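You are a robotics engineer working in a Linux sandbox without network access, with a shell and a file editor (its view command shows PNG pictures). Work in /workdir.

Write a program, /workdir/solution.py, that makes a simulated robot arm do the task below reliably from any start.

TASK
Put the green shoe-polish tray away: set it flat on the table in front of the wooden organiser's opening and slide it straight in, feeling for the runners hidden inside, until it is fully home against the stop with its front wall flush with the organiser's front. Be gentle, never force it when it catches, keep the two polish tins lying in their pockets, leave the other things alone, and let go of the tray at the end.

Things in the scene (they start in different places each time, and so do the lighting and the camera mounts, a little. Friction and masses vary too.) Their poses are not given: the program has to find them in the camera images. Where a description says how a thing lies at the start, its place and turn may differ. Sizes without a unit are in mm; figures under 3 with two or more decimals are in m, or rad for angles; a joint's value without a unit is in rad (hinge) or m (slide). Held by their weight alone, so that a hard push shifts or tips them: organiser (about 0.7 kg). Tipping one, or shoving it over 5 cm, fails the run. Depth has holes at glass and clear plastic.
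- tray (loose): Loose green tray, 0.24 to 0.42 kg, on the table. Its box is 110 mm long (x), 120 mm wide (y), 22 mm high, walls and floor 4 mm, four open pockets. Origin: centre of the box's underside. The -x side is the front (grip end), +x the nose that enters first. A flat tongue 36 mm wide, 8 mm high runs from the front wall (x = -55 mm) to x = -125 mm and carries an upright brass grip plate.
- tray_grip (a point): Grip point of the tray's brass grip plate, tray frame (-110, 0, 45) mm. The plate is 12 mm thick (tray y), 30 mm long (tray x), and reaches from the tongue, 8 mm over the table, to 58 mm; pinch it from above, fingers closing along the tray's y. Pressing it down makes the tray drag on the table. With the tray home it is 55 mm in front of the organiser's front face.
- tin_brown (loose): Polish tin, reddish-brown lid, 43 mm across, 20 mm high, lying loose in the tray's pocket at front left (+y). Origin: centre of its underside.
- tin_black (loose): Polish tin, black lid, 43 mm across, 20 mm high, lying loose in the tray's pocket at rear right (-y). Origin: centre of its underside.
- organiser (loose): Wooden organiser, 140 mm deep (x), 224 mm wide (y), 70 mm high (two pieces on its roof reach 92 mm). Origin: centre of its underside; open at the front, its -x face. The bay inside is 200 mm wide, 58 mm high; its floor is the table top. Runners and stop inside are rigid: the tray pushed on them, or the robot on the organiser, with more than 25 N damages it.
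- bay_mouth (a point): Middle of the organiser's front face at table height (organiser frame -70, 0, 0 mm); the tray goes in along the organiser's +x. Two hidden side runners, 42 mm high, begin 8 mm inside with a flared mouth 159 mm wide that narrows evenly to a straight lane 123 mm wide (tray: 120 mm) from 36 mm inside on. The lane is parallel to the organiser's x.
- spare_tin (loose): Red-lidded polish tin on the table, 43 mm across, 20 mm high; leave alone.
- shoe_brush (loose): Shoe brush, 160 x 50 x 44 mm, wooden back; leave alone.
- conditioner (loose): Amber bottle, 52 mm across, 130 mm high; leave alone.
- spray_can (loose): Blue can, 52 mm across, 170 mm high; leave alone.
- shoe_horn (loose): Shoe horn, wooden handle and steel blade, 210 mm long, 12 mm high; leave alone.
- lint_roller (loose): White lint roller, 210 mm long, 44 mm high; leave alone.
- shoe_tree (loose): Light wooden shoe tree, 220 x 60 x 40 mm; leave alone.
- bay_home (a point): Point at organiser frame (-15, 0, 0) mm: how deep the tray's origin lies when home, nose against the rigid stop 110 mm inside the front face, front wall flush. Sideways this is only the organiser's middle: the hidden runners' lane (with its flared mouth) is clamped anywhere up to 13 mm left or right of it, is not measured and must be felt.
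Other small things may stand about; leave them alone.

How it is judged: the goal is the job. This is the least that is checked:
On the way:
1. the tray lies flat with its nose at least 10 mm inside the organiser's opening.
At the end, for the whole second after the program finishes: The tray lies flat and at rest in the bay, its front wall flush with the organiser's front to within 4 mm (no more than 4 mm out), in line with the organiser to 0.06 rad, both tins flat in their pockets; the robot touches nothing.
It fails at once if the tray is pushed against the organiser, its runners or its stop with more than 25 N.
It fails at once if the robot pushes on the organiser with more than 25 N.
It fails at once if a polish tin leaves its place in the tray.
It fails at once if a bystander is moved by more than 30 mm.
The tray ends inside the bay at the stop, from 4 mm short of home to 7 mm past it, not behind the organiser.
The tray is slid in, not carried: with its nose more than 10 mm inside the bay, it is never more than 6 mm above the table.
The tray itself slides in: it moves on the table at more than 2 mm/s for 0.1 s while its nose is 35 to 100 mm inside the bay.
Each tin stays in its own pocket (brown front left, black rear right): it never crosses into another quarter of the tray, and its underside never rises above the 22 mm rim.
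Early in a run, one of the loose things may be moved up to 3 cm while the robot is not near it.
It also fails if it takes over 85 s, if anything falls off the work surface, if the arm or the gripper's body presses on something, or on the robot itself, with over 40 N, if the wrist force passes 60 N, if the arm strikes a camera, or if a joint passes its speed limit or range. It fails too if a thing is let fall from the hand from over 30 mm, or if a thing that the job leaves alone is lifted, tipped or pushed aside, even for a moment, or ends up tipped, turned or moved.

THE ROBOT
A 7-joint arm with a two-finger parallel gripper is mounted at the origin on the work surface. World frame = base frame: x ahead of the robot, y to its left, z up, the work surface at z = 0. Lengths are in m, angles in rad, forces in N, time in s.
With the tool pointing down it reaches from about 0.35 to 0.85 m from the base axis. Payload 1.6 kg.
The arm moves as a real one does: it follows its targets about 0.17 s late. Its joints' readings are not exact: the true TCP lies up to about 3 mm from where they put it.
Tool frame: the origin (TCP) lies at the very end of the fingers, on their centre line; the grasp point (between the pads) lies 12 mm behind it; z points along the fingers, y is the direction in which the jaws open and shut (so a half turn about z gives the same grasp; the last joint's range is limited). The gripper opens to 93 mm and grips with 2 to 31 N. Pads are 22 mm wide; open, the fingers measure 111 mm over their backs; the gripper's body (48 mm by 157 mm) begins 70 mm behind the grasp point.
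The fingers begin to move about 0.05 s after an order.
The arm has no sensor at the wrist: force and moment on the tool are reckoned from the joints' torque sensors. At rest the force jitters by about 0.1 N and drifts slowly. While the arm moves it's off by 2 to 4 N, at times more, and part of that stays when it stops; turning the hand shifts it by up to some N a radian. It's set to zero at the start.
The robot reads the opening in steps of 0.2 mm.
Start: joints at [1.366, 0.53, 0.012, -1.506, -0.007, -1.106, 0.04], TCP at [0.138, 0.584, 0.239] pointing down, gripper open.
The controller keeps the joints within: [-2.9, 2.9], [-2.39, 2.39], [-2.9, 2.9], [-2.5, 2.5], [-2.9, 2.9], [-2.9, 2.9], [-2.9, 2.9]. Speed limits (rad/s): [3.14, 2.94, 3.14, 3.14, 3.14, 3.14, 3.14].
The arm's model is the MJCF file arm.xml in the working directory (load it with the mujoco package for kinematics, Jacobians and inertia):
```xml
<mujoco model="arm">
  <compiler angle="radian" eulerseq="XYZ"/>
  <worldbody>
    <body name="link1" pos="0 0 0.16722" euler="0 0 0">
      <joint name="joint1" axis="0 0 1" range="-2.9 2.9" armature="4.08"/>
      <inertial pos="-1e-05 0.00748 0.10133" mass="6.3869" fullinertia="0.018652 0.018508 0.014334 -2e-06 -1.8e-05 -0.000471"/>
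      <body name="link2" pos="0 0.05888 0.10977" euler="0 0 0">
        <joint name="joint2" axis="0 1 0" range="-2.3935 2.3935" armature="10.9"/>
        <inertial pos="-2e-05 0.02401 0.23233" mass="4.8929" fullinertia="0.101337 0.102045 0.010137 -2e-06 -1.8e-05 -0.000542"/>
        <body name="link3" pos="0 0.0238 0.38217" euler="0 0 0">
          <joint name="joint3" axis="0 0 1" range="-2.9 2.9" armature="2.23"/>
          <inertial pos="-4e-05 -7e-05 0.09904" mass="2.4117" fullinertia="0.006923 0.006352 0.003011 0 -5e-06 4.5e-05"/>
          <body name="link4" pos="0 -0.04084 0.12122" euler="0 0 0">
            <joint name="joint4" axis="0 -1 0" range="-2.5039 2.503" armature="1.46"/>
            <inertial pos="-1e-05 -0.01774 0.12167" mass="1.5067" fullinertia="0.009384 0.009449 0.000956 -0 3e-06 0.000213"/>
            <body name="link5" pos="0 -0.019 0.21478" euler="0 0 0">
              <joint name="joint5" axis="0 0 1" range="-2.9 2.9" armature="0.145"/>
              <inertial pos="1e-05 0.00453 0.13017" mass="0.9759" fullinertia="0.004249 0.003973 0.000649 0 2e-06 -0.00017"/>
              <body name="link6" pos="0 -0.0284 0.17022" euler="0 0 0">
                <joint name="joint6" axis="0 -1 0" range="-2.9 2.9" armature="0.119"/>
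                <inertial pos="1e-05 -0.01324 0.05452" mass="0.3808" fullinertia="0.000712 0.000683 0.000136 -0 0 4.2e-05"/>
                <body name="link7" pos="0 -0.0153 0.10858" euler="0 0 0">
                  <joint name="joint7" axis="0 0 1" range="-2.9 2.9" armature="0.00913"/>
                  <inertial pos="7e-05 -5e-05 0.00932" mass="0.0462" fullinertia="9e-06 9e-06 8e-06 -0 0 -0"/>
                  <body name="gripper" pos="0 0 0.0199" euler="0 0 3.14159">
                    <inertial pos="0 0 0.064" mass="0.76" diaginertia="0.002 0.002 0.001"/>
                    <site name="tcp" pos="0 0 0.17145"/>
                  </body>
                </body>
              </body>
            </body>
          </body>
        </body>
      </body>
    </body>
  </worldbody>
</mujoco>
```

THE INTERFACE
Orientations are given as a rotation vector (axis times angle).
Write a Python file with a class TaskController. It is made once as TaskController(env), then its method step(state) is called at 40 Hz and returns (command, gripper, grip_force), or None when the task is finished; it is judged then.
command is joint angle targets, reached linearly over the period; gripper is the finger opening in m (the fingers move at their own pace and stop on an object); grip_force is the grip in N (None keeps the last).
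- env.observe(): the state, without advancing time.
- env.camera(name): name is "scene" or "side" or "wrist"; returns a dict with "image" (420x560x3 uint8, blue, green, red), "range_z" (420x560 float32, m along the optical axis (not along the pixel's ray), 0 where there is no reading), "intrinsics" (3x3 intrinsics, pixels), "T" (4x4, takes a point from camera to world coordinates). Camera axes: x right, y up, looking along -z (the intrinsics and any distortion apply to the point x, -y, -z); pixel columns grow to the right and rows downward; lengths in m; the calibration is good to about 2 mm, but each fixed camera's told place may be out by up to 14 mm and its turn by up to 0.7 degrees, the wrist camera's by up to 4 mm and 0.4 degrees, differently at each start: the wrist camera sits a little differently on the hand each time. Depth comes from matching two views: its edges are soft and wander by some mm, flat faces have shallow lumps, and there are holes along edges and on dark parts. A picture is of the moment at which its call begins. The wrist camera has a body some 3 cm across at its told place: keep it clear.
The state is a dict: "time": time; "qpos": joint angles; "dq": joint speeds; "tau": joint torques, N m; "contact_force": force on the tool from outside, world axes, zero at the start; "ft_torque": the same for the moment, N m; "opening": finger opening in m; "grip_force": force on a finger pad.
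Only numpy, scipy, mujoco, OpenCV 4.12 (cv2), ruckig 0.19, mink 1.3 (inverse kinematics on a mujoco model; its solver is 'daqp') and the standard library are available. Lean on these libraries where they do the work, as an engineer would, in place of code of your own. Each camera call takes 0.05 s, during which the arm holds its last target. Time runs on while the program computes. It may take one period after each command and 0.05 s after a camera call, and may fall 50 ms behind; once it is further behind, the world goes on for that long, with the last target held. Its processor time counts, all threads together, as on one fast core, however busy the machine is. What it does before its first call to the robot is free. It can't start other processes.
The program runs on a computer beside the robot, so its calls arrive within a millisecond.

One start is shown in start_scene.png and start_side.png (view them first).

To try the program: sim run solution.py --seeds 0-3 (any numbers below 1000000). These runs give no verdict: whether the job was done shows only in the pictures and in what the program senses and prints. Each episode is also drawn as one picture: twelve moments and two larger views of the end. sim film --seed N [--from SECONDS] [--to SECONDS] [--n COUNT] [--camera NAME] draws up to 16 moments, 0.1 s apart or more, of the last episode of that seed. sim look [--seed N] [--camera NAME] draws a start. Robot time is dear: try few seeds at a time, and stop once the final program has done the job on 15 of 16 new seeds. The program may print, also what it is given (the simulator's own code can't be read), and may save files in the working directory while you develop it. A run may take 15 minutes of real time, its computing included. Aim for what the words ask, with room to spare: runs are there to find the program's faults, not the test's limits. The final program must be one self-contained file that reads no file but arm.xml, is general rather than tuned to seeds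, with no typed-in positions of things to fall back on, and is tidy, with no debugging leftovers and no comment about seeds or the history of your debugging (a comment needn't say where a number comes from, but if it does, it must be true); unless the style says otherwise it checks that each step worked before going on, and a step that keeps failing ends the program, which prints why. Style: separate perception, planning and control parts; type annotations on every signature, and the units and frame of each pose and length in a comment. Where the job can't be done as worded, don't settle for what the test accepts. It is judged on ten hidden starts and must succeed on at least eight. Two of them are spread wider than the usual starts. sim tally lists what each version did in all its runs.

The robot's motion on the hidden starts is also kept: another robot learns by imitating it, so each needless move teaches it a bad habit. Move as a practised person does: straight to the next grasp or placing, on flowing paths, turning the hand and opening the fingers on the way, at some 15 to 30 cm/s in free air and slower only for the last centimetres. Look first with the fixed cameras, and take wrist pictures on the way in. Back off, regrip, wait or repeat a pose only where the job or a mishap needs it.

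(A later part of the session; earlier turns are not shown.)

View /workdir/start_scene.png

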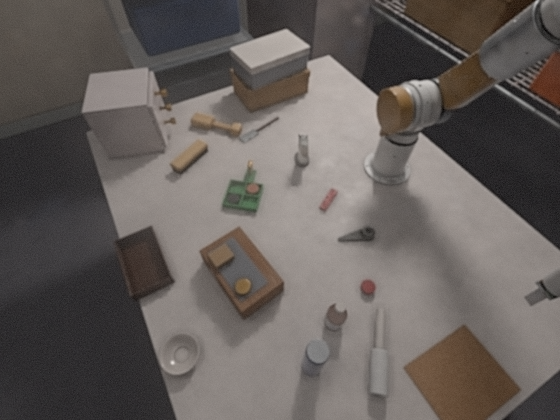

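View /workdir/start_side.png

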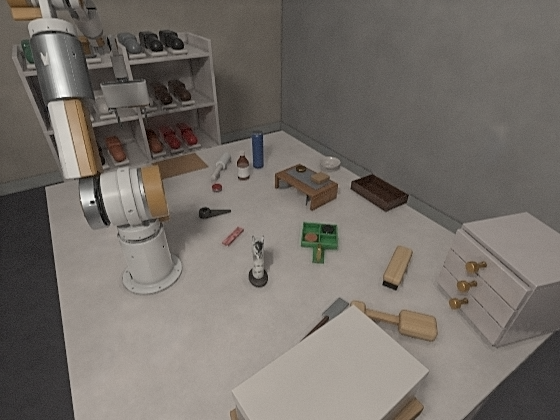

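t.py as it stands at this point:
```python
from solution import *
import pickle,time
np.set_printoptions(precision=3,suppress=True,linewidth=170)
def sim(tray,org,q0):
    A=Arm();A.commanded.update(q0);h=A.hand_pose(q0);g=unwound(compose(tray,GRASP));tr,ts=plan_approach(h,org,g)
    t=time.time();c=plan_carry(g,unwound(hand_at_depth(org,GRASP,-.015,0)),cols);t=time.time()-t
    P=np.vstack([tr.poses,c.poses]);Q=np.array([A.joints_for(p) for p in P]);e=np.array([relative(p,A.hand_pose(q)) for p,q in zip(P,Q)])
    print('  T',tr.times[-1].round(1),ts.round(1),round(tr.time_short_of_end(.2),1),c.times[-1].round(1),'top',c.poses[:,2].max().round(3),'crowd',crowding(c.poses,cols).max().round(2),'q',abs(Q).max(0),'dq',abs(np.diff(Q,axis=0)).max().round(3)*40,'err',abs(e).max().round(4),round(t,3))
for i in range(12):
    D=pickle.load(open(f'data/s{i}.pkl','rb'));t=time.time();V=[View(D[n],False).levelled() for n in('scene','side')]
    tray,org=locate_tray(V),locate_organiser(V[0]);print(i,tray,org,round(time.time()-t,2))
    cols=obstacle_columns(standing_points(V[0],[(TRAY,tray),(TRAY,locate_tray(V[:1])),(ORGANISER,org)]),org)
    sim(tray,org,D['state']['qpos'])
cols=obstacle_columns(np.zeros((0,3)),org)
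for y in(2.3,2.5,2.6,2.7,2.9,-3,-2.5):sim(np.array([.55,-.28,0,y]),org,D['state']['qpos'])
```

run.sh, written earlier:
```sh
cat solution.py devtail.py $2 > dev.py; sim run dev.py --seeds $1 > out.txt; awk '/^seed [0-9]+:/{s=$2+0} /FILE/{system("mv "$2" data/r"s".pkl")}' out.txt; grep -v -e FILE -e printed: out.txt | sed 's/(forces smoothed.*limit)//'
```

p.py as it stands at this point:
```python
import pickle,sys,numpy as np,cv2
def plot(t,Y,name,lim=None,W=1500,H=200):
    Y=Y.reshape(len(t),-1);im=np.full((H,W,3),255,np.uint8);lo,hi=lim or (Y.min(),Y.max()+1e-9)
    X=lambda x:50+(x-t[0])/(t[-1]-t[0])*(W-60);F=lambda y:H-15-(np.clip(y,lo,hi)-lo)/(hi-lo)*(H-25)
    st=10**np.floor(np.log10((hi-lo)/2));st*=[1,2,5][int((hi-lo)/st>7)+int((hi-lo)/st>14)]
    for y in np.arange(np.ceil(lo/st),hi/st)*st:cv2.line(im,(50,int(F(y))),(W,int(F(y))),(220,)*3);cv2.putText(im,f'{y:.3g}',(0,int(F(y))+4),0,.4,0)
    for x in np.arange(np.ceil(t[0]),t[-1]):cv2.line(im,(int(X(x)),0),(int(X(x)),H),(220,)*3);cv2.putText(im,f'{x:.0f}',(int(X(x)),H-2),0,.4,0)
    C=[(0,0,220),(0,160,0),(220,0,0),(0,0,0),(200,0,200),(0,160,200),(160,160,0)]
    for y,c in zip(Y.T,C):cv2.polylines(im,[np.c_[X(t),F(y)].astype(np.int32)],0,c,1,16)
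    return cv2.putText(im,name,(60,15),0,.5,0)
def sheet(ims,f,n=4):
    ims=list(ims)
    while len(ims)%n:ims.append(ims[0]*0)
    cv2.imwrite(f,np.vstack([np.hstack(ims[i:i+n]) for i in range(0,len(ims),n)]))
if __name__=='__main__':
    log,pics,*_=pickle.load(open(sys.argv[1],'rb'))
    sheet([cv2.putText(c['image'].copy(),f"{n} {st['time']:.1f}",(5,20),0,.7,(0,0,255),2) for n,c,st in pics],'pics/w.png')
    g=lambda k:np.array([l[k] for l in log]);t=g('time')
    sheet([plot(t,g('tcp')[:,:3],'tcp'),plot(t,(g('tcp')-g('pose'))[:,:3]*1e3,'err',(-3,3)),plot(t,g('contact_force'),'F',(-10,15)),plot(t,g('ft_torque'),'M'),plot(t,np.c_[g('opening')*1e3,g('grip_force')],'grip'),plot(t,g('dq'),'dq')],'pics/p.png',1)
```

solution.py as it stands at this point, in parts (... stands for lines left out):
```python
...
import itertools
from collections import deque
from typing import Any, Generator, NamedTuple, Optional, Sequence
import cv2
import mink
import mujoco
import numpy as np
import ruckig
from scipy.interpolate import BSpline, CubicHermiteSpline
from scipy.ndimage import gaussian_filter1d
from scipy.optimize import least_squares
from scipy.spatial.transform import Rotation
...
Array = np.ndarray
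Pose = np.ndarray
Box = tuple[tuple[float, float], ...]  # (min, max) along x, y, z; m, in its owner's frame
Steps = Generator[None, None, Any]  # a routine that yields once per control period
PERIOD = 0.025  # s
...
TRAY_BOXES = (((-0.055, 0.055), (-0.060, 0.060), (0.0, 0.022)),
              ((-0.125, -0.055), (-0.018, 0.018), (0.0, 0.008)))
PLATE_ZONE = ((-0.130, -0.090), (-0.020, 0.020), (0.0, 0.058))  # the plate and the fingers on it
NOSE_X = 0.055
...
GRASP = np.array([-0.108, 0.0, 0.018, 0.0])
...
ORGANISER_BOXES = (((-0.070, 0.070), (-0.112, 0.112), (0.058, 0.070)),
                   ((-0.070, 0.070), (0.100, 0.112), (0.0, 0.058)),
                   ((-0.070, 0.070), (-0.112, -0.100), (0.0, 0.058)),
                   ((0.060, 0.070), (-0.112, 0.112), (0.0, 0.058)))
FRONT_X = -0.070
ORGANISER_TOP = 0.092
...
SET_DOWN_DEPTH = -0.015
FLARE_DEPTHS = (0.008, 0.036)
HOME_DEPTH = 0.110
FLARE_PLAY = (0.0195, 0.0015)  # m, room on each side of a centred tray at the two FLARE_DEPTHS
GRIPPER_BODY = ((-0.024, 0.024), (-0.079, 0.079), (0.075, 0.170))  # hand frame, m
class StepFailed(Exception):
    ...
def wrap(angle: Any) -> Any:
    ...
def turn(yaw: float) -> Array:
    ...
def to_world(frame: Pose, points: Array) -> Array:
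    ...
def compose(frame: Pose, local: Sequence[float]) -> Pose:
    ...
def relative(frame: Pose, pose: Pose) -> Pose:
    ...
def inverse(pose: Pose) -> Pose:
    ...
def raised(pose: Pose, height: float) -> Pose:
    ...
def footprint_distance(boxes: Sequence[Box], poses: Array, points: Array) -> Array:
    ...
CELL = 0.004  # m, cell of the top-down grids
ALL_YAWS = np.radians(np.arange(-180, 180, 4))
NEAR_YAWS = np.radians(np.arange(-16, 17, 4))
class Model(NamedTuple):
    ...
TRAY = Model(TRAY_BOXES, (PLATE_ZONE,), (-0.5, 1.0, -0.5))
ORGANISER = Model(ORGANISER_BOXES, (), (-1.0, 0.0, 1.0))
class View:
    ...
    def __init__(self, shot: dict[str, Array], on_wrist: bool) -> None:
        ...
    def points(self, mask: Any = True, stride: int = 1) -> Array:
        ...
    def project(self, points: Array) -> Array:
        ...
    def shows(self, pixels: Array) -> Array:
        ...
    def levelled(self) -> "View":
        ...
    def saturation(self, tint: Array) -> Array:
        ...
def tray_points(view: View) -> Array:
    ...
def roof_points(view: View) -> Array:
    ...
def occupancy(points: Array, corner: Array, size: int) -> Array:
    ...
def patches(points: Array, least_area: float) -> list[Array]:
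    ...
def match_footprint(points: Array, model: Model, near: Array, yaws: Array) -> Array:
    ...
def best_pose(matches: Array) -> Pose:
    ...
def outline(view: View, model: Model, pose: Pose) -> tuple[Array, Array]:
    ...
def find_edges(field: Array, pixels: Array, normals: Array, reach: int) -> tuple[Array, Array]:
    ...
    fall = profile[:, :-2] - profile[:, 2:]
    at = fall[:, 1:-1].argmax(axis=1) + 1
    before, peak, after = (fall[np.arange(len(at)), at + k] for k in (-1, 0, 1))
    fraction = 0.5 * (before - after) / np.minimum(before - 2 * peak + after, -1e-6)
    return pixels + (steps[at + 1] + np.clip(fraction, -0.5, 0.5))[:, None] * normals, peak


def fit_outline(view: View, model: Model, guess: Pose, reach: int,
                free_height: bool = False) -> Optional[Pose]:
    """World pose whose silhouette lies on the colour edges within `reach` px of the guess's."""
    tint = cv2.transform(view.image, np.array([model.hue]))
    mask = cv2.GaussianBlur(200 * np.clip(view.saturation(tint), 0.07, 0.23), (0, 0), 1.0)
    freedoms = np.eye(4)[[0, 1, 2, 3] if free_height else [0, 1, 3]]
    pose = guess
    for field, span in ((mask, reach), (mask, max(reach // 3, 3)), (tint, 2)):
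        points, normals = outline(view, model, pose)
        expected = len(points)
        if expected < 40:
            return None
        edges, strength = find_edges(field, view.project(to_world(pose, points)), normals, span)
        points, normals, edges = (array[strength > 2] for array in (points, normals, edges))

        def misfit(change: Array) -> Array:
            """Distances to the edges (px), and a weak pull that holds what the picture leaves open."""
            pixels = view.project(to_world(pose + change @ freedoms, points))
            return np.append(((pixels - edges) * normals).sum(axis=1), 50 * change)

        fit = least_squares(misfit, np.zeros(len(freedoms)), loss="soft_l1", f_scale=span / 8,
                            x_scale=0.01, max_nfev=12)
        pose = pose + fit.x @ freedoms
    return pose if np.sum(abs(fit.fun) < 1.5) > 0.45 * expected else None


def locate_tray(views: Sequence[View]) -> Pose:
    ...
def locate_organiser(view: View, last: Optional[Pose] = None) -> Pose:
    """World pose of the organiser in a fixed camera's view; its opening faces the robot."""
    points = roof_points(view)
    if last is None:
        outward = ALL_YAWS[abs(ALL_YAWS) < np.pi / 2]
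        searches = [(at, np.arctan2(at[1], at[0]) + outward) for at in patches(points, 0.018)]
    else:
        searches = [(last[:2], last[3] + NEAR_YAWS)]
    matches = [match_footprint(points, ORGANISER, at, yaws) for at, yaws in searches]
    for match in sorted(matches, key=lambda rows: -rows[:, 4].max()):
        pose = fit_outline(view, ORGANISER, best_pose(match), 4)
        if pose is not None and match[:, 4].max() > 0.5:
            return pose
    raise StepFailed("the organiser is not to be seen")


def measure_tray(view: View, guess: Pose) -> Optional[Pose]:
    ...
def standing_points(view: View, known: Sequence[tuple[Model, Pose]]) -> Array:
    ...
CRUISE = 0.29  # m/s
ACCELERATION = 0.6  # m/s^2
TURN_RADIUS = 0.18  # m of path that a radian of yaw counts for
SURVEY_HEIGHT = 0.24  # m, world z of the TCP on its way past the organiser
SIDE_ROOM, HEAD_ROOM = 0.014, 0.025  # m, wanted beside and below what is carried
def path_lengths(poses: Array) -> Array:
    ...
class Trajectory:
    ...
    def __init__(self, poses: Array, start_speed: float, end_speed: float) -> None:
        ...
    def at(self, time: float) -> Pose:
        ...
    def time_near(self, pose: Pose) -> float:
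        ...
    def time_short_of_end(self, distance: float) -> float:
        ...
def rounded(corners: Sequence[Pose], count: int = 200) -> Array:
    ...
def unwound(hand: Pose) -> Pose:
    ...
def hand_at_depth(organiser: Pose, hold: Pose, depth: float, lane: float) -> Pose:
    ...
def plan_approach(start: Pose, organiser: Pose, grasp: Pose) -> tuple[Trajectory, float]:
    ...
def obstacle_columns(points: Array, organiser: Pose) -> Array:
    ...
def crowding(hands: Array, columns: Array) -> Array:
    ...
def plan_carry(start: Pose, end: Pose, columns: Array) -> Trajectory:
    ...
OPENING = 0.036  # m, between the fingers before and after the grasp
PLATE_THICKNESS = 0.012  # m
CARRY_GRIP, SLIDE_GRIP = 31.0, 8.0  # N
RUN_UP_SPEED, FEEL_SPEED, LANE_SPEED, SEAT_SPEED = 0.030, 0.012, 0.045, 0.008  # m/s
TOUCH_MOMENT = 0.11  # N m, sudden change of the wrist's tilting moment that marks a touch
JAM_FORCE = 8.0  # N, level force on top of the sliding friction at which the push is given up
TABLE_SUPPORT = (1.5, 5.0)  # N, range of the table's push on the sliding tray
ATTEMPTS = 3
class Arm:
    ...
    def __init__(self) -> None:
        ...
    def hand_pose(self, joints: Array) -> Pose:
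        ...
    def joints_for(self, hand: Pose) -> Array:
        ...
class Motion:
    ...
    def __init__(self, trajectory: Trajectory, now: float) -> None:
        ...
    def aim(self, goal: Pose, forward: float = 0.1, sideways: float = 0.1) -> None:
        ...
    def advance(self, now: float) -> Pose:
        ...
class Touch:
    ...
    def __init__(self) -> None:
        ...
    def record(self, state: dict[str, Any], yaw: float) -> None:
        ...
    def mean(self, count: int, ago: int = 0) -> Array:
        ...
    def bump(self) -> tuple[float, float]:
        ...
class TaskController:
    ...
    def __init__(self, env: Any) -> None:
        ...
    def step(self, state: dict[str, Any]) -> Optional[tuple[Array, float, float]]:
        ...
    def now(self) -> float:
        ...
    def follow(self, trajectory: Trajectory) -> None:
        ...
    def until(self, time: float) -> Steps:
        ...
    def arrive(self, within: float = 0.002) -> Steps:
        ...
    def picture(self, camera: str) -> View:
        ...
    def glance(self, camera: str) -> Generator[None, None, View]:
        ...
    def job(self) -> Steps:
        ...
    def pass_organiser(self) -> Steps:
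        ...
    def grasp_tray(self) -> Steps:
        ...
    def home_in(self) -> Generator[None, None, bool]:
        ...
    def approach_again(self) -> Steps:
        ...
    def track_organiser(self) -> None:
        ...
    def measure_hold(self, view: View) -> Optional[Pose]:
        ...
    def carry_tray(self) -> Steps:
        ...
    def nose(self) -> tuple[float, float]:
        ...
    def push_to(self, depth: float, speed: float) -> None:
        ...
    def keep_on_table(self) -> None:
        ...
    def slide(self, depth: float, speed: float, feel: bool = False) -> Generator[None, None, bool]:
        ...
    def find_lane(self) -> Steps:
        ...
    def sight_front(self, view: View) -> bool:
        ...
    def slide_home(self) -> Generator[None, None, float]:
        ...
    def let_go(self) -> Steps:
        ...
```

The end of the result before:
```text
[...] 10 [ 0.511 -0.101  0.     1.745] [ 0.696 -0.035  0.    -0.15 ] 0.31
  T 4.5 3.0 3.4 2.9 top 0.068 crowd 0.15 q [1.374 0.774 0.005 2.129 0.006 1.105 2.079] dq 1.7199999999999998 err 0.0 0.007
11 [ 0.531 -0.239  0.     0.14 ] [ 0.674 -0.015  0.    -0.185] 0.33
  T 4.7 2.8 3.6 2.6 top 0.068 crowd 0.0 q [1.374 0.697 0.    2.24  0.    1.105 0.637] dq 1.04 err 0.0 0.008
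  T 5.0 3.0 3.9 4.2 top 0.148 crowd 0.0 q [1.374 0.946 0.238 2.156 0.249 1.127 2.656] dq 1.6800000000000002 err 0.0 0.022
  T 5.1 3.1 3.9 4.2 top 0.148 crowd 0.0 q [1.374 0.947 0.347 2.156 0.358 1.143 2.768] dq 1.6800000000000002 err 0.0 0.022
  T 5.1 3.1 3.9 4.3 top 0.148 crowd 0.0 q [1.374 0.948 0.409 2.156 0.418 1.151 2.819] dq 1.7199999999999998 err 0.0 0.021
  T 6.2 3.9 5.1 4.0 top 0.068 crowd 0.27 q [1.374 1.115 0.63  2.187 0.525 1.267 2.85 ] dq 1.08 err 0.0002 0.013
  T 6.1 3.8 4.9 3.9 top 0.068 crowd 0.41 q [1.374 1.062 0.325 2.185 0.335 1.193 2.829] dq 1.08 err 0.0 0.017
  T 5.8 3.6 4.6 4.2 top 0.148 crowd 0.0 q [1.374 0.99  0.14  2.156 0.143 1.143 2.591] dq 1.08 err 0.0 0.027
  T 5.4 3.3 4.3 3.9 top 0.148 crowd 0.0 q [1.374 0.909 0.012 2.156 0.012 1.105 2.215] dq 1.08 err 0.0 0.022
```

```bash
cd /workdir; sh run.sh 0-3
cat > q.py <<'E'
import pickle,sys,numpy as np,cv2
from p import plot,sheet
cols=[]
for s in sys.argv[1:]:
    log,pics=pickle.load(open(f'data/r{s}.pkl','rb'));k=[i for i,l in enumerate(log) if l['g']<30][0];log=log[k-20:]
    g=lambda k:np.array([l[k] for l in log]);t=g('time');w=g('w');w[:,2]-=log[-1]['hang'];P=lambda *a:plot(t,*a,W=950,H=190)
    cols.append(np.vstack([P(g('nose')[:,0]*1e3,s+' depth'),P(np.c_[g('nose')[:,1],g('lane'),g('tcp')[:,2]-.018]*1e3,'y lane z'),P(w[:,:3],'F'),P(w[:,3:],'M')]))
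sheet(cols,'pics/p.png',2)
E
python q.py 0 1 2 3
```

View /workdir/pics/p.png

```text
seed 0: ran (16.83 s, 0.11 s of it while the program computed)
  peaks : {'wrist_N': 5.21, 'joint_speed': 0.22}
    tray [ 0.5807 -0.2803  0.     -0.3491] org [ 0.7052  0.0896  0.     -0.2005] early [0.    0.    0.    0.001] bias [0.001 0.008 0.    0.002]
    home_in True [-0.0065  0.0035  0.     -0.02  ]
    track t=5.1 [  6.2 -16.1   0.   -0.8]
    carry top 0.051 T 2.8 crowd 0.00 cpu 0.008
    hold [-107.     1.3   19.    -6.3] -1.4
    hold [-106.9    2.1   19.    -5.6] -2.2
    feel True t=10.51 [0.0242 0.    ] [0.04 0.11]
    track t=11.7 [  0.5   0.9   0.  -11.9]
    hold [-106.6    2.2   19.3    5.5] -1.3
    front True [-1.8 -2.1  0.   1.6] [0.0753 0.0094] yaw -0.0130
    feel True t=13.46 [0.1082 0.0094] [0.15 0.04]
    front True [ 1.3  0.   0.  -0. ] [0.1078 0.0095] yaw 0.0002
    feel True t=14.11 [0.1078 0.0095] [ 0.16 -0.02]
    front True [-0.   0.   0.  -0.3] [0.1083 0.0095] yaw 0.0003
    The tray is home; its front wall is 1.7 mm from flush.
    org shoved [ 1.1534  0.7655  0.     -6.3849]
seed 1: ran (16.92 s, 0.1 s of it while the program computed)
  peaks : {'wrist_N': 5.06, 'joint_speed': 0.33}
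    tray [ 0.526  -0.2946  0.      0.6283] org [0.7291 0.0788 0.     0.1736] early [ 0.023 -0.01   0.     0.005] bias [-0.007  0.005  0.    -0.002]
    home_in True [-0.0126  0.0054  0.      0.0359]
    track t=5.3 [ 0.5 -0.   0.   0.2]
    carry top 0.051 T 2.9 crowd 0.00 cpu 0.008
    hold [-107.8   -2.6   19.1    0.5] -1.6
    hold [-107.9   -2.2   19.1    0.9] -1.2
    feel True t=11.22 [0.0289 0.    ] [ 0.12 -0.08]
    track t=12.2 [-0.6  0.4  0.  -2.4]
    hold [-107.2   -2.2   19.3   -2. ] -0.8
    front True [-0.7 -0.2  0.  -2.8] [ 0.0731 -0.0062] yaw 0.0055
    feel True t=14.20 [ 0.1095 -0.0062] [0.17 0.03]
    front True [ 1.7 -0.   0.   1.3] [ 0.1083 -0.0063] yaw -0.0016
    The tray is home; its front wall is 1.7 mm from flush.
    org shoved [ 0.2535 -0.0587  0.     -0.3105]
seed 2: ran (16.19 s, 0.12 s of it while the program computed)
  peaks : {'wrist_N': 5.73, 'joint_speed': 0.24}
    tray [ 0.5796 -0.1839  0.     -0.0698] org [ 0.7124  0.093   0.     -0.1753] early [0.014 0.01  0.    0.002] bias [ 0.003 -0.005  0.    -0.009]
    home_in True [-0.0045 -0.0069  0.     -0.0344]
    track t=4.8 [ 0.3 -0.4  0.  -0.7]
    carry top 0.051 T 2.6 crowd 0.00 cpu 0.008
    hold [-107.5    1.    19.     0.3] -3.2
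    hold [-107.5    0.4   19.     0.2] -1.1
    feel True t=10.59 [0.0301 0.    ] [0.13 0.09]
    track t=11.5 [ 0.3  0.7  0.  -3.7]
    hold [-106.9    0.5   19.     1.7] -0.4
    front True [-2.5  1.3  0.  -2.5] [0.075  0.0042] yaw 0.0010
    feel True t=13.47 [0.1094 0.0042] [ 0.13 -0.01]
    front True [ 1.  -0.   0.  -0.7] [0.1086 0.0041] yaw 0.0006
    The tray is home; its front wall is 1.4 mm from flush.
    org shoved [ 1.341   0.7576  0.     -5.8031]
seed 3: ran (17.09 s, 0.09 s of it while the program computed)
  peaks : {'wrist_N': 7.71, 'joint_speed': 0.52}
    tray [ 0.5444 -0.2703  0.      2.0944] org [0.6996 0.1025 0.     0.0312] early [ 0.021 -0.008  0.     0.002] bias [ 0.001 -0.006  0.    -0.003]
    home_in True [-0.0034 -0.0082  0.     -0.0113]
    track t=5.2 [0.2 0.  0.  0.1]
    carry top 0.051 T 3.6 crowd 0.00 cpu 0.012
    hold [-108.7    0.2   19.2   -2.3] -0.6
    hold [-109.1    0.8   19.2   -2.7] -1.2
    feel True t=10.84 [ 0.0171 -0.0001] [ 0.1  -0.07]
    track t=12.4 [0.  0.  0.  0.9]
    hold [-108.3    0.8   20.2   -8. ] -0.5
    front True [ -2.9  -1.7   0.  -10.9] [ 0.0761 -0.0115] yaw 0.0165
    feel True t=14.37 [ 0.1095 -0.0118] [ 0.12 -0.05]
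    front True [1.2 0.  0.  2.5] [ 0.1084 -0.0122] yaw -0.0029
    The tray is home; its front wall is 1.6 mm from flush.
    org shoved [ 0.7447 -0.0176  0.      0.2366]
seed 0 drawn, picture: /workdir/pics/film_20_0.png
seed 1 drawn, picture: /workdir/pics/film_20_1.png
seed 2 drawn, picture: /workdir/pics/film_20_2.png
seed 3 drawn, picture: /workdir/pics/film_20_3.png
4 run
```

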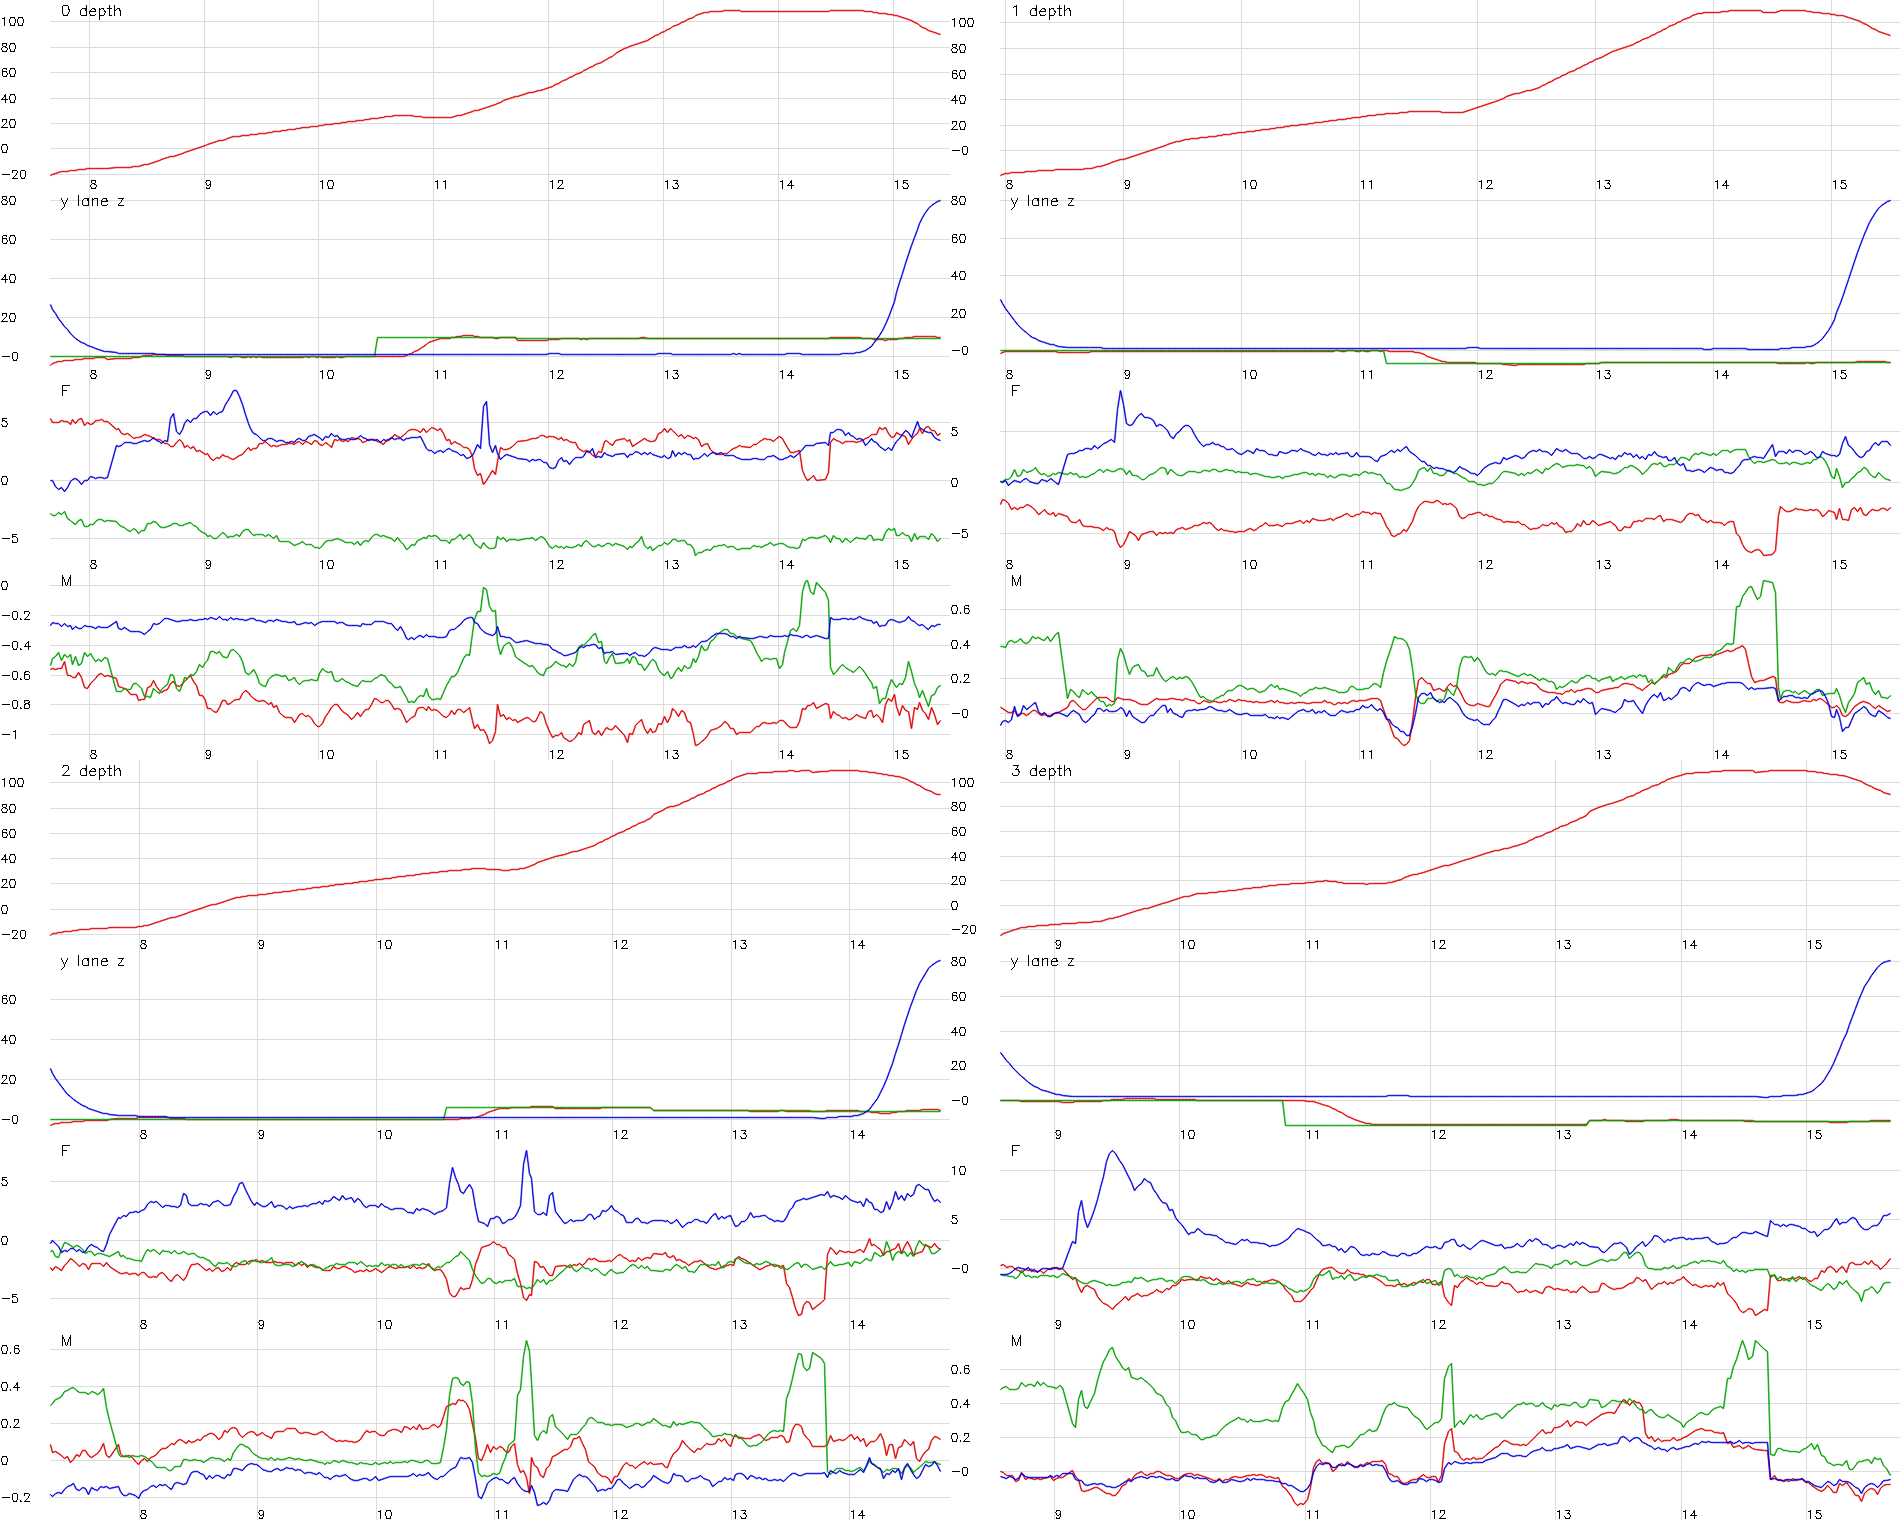

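```bash
cd /workdir; cat > t.py <<'E'
import pickle,types
from p import sheet,plot
from solution import *
np.set_printoptions(precision=2,suppress=True,linewidth=170)
src=open('solution.py').read()
def var(a,b):
    m={};exec(src.replace(a,b),m);return m['fit_outline']
V=[fit_outline,var("(tint, 2))","(mask, 2))"),var("(tint, 2))","(100*view.saturation(tint), 2))")]
A=Arm();ims=[];pl=[]
for s in range(4):
    log,pics=pickle.load(open(f'data/r{s}.pkl','rb'));W=[p for p in pics if p[0]=='wrist']
    l=[l for l in log if l['time']<=W[-2][2]['time']][-1];truth=compose(compose(l['tcp'],inverse(l['hold'])),[.015,-l['nose'][1],0,0]);truth[2]=0
    for k in(0,5,-2,-1):
        v=View(W[k][1],True);a=v.axes.copy();v.levelled();r=[f(v,ORGANISER,truth,20) for f in V]
        print(s,k,*[None if x is None else relative(truth,x)[[0,1,3]]*1e3 for x in r],Rotation.from_matrix(v.axes@a.T).as_rotvec()[:2]*1e3);ims.append(W[k][1]['image'])
    w=np.array([l['w'] for l in log]);t=np.array([l['time'] for l in log]);d=np.array([l['nose'][0] for l in log]);g=np.array([l['g'] for l in log])
    b=np.array([w[i-1:i+1].mean(0)-w[i-10:i-4].mean(0) if i>10 else np.zeros(6) for i in range(len(w))])
    m=(g<30)&(d>.009)&(d<[.024,.027,.028,.016][s]);k=np.argmax(g<30)
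    print(' noise approach',b[(t>1)&(t<4.5)].std(0)*[1,1,1,10,10,10],'feel',b[m].std(0)*[1,1,1,10,10,10],'diff descent',np.diff(w[k-55:k-15],axis=0).std(0)[3:]*10,'corr',np.corrcoef(b[m].T)[[0,1,3],[4,3,5]])
    p=np.array([l['tcp'] for l in log]);pl.append(plot(t[2:],np.linalg.norm((p[2:]-p[:-2])[:,:3],axis=1)/(t[2:]-t[:-2]),'speed'))
sheet(ims,'pics/w.png');sheet(pl,'pics/p.png',1)
E
python t.py
```

View /workdir/pics/w.png

View /workdir/pics/p.png

```text
0 0 [-4.58 17.26 11.02] [-5.17 16.19 12.14] [-3.99 17.29 14.22] [-7.73 -5.17]
0 5 [ 0.44  0.02 -0.02] [-0.02 -0.8  -2.96] [ 0.04 -0.3  -1.74] [-3.94  4.15]
0 -2 [ 1.74  0.   -0.32] [ 1.68  0.   -0.33] [ 1.91  0.   -0.23] [-6.14 -2.54]
0 -1 [ 1.78 -0.43 -0.52] [ 1.37 -0.26  0.11] [ 2.03 -0.35 -0.27] [-7.15 -3.52]
 noise approach [0.62 0.53 0.6  0.91 0.99 0.3 ] feel [0.29 0.34 1.14 0.61 0.58 0.1 ] diff descent [0.89 0.83 0.24] corr [-0.97  0.95  0.49]
1 0 [ 0.8  -0.2   5.27] [ 0.3  -1.03  4.52] [ 0.94 -0.39  2.89] [-2.28 -4.91]
1 5 [ 0.02 -0.06  0.25] None [ 0.23 -0.17 -1.92] [-2.95  4.05]
1 -2 [ 1.72 -0.    1.59] [1.81 0.   2.43] [1.8  0.   2.27] [-2.06 -4.34]
1 -1 [ 1.86 -0.6   1.46] [ 1.59 -0.34  2.33] [ 2.08 -0.72  2.8 ] [-2.61 -4.63]
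 noise approach [0.69 0.59 0.67 0.3  0.59 0.42] feel [0.33 0.21 0.47 0.08 0.42 0.2 ] diff descent [0.43 0.43 0.39] corr [-0.48  0.04 -0.09]
2 0 [ 2.2  -1.6   7.04] [ 0.79 -2.86  8.24] [ 1.73 -1.74  9.75] [ 0.88 -3.07]
2 5 [0.37 0.01 0.12] [-0.01 -0.61  0.51] [ 0.07 -0.15  0.3 ] [4.3  3.15]
2 -2 [ 1.38 -0.   -0.56] [ 1.28  0.   -0.89] [ 1.48 -0.    0.05] [ 2.45 -2.72]
2 -1 [ 1.78  0.56 -0.54] [ 1.09  0.15 -0.27] [1.52 0.3  0.94] [ 1.76 -3.46]
 noise approach [0.77 0.66 0.82 0.7  0.28 0.55] feel [0.24 0.2  0.56 0.23 0.26 0.21] diff descent [0.63 0.34 0.42] corr [ 0.47 -0.6   0.2 ]
3 0 None [-0.14  0.92  5.22] [-0.59  0.61  3.51] [-0.4  -4.08]
3 5 None None None [-2.62 -3.35]
3 -2 [1.57 0.   2.94] [1.14 0.   1.69] [1.48 0.   1.92] [-3.55 -4.56]
3 -1 [ 2.09 -0.78  3.37] [ 1.35 -1.1   0.4 ] [ 1.92 -0.97  1.21] [-4.19 -4.93]
 noise approach [0.69 0.73 0.54 0.48 0.5  0.31] feel [0.37 0.3  0.42 0.17 0.55 0.12] diff descent [0.55 0.44 0.33] corr [-0.95  0.96  0.97]
```

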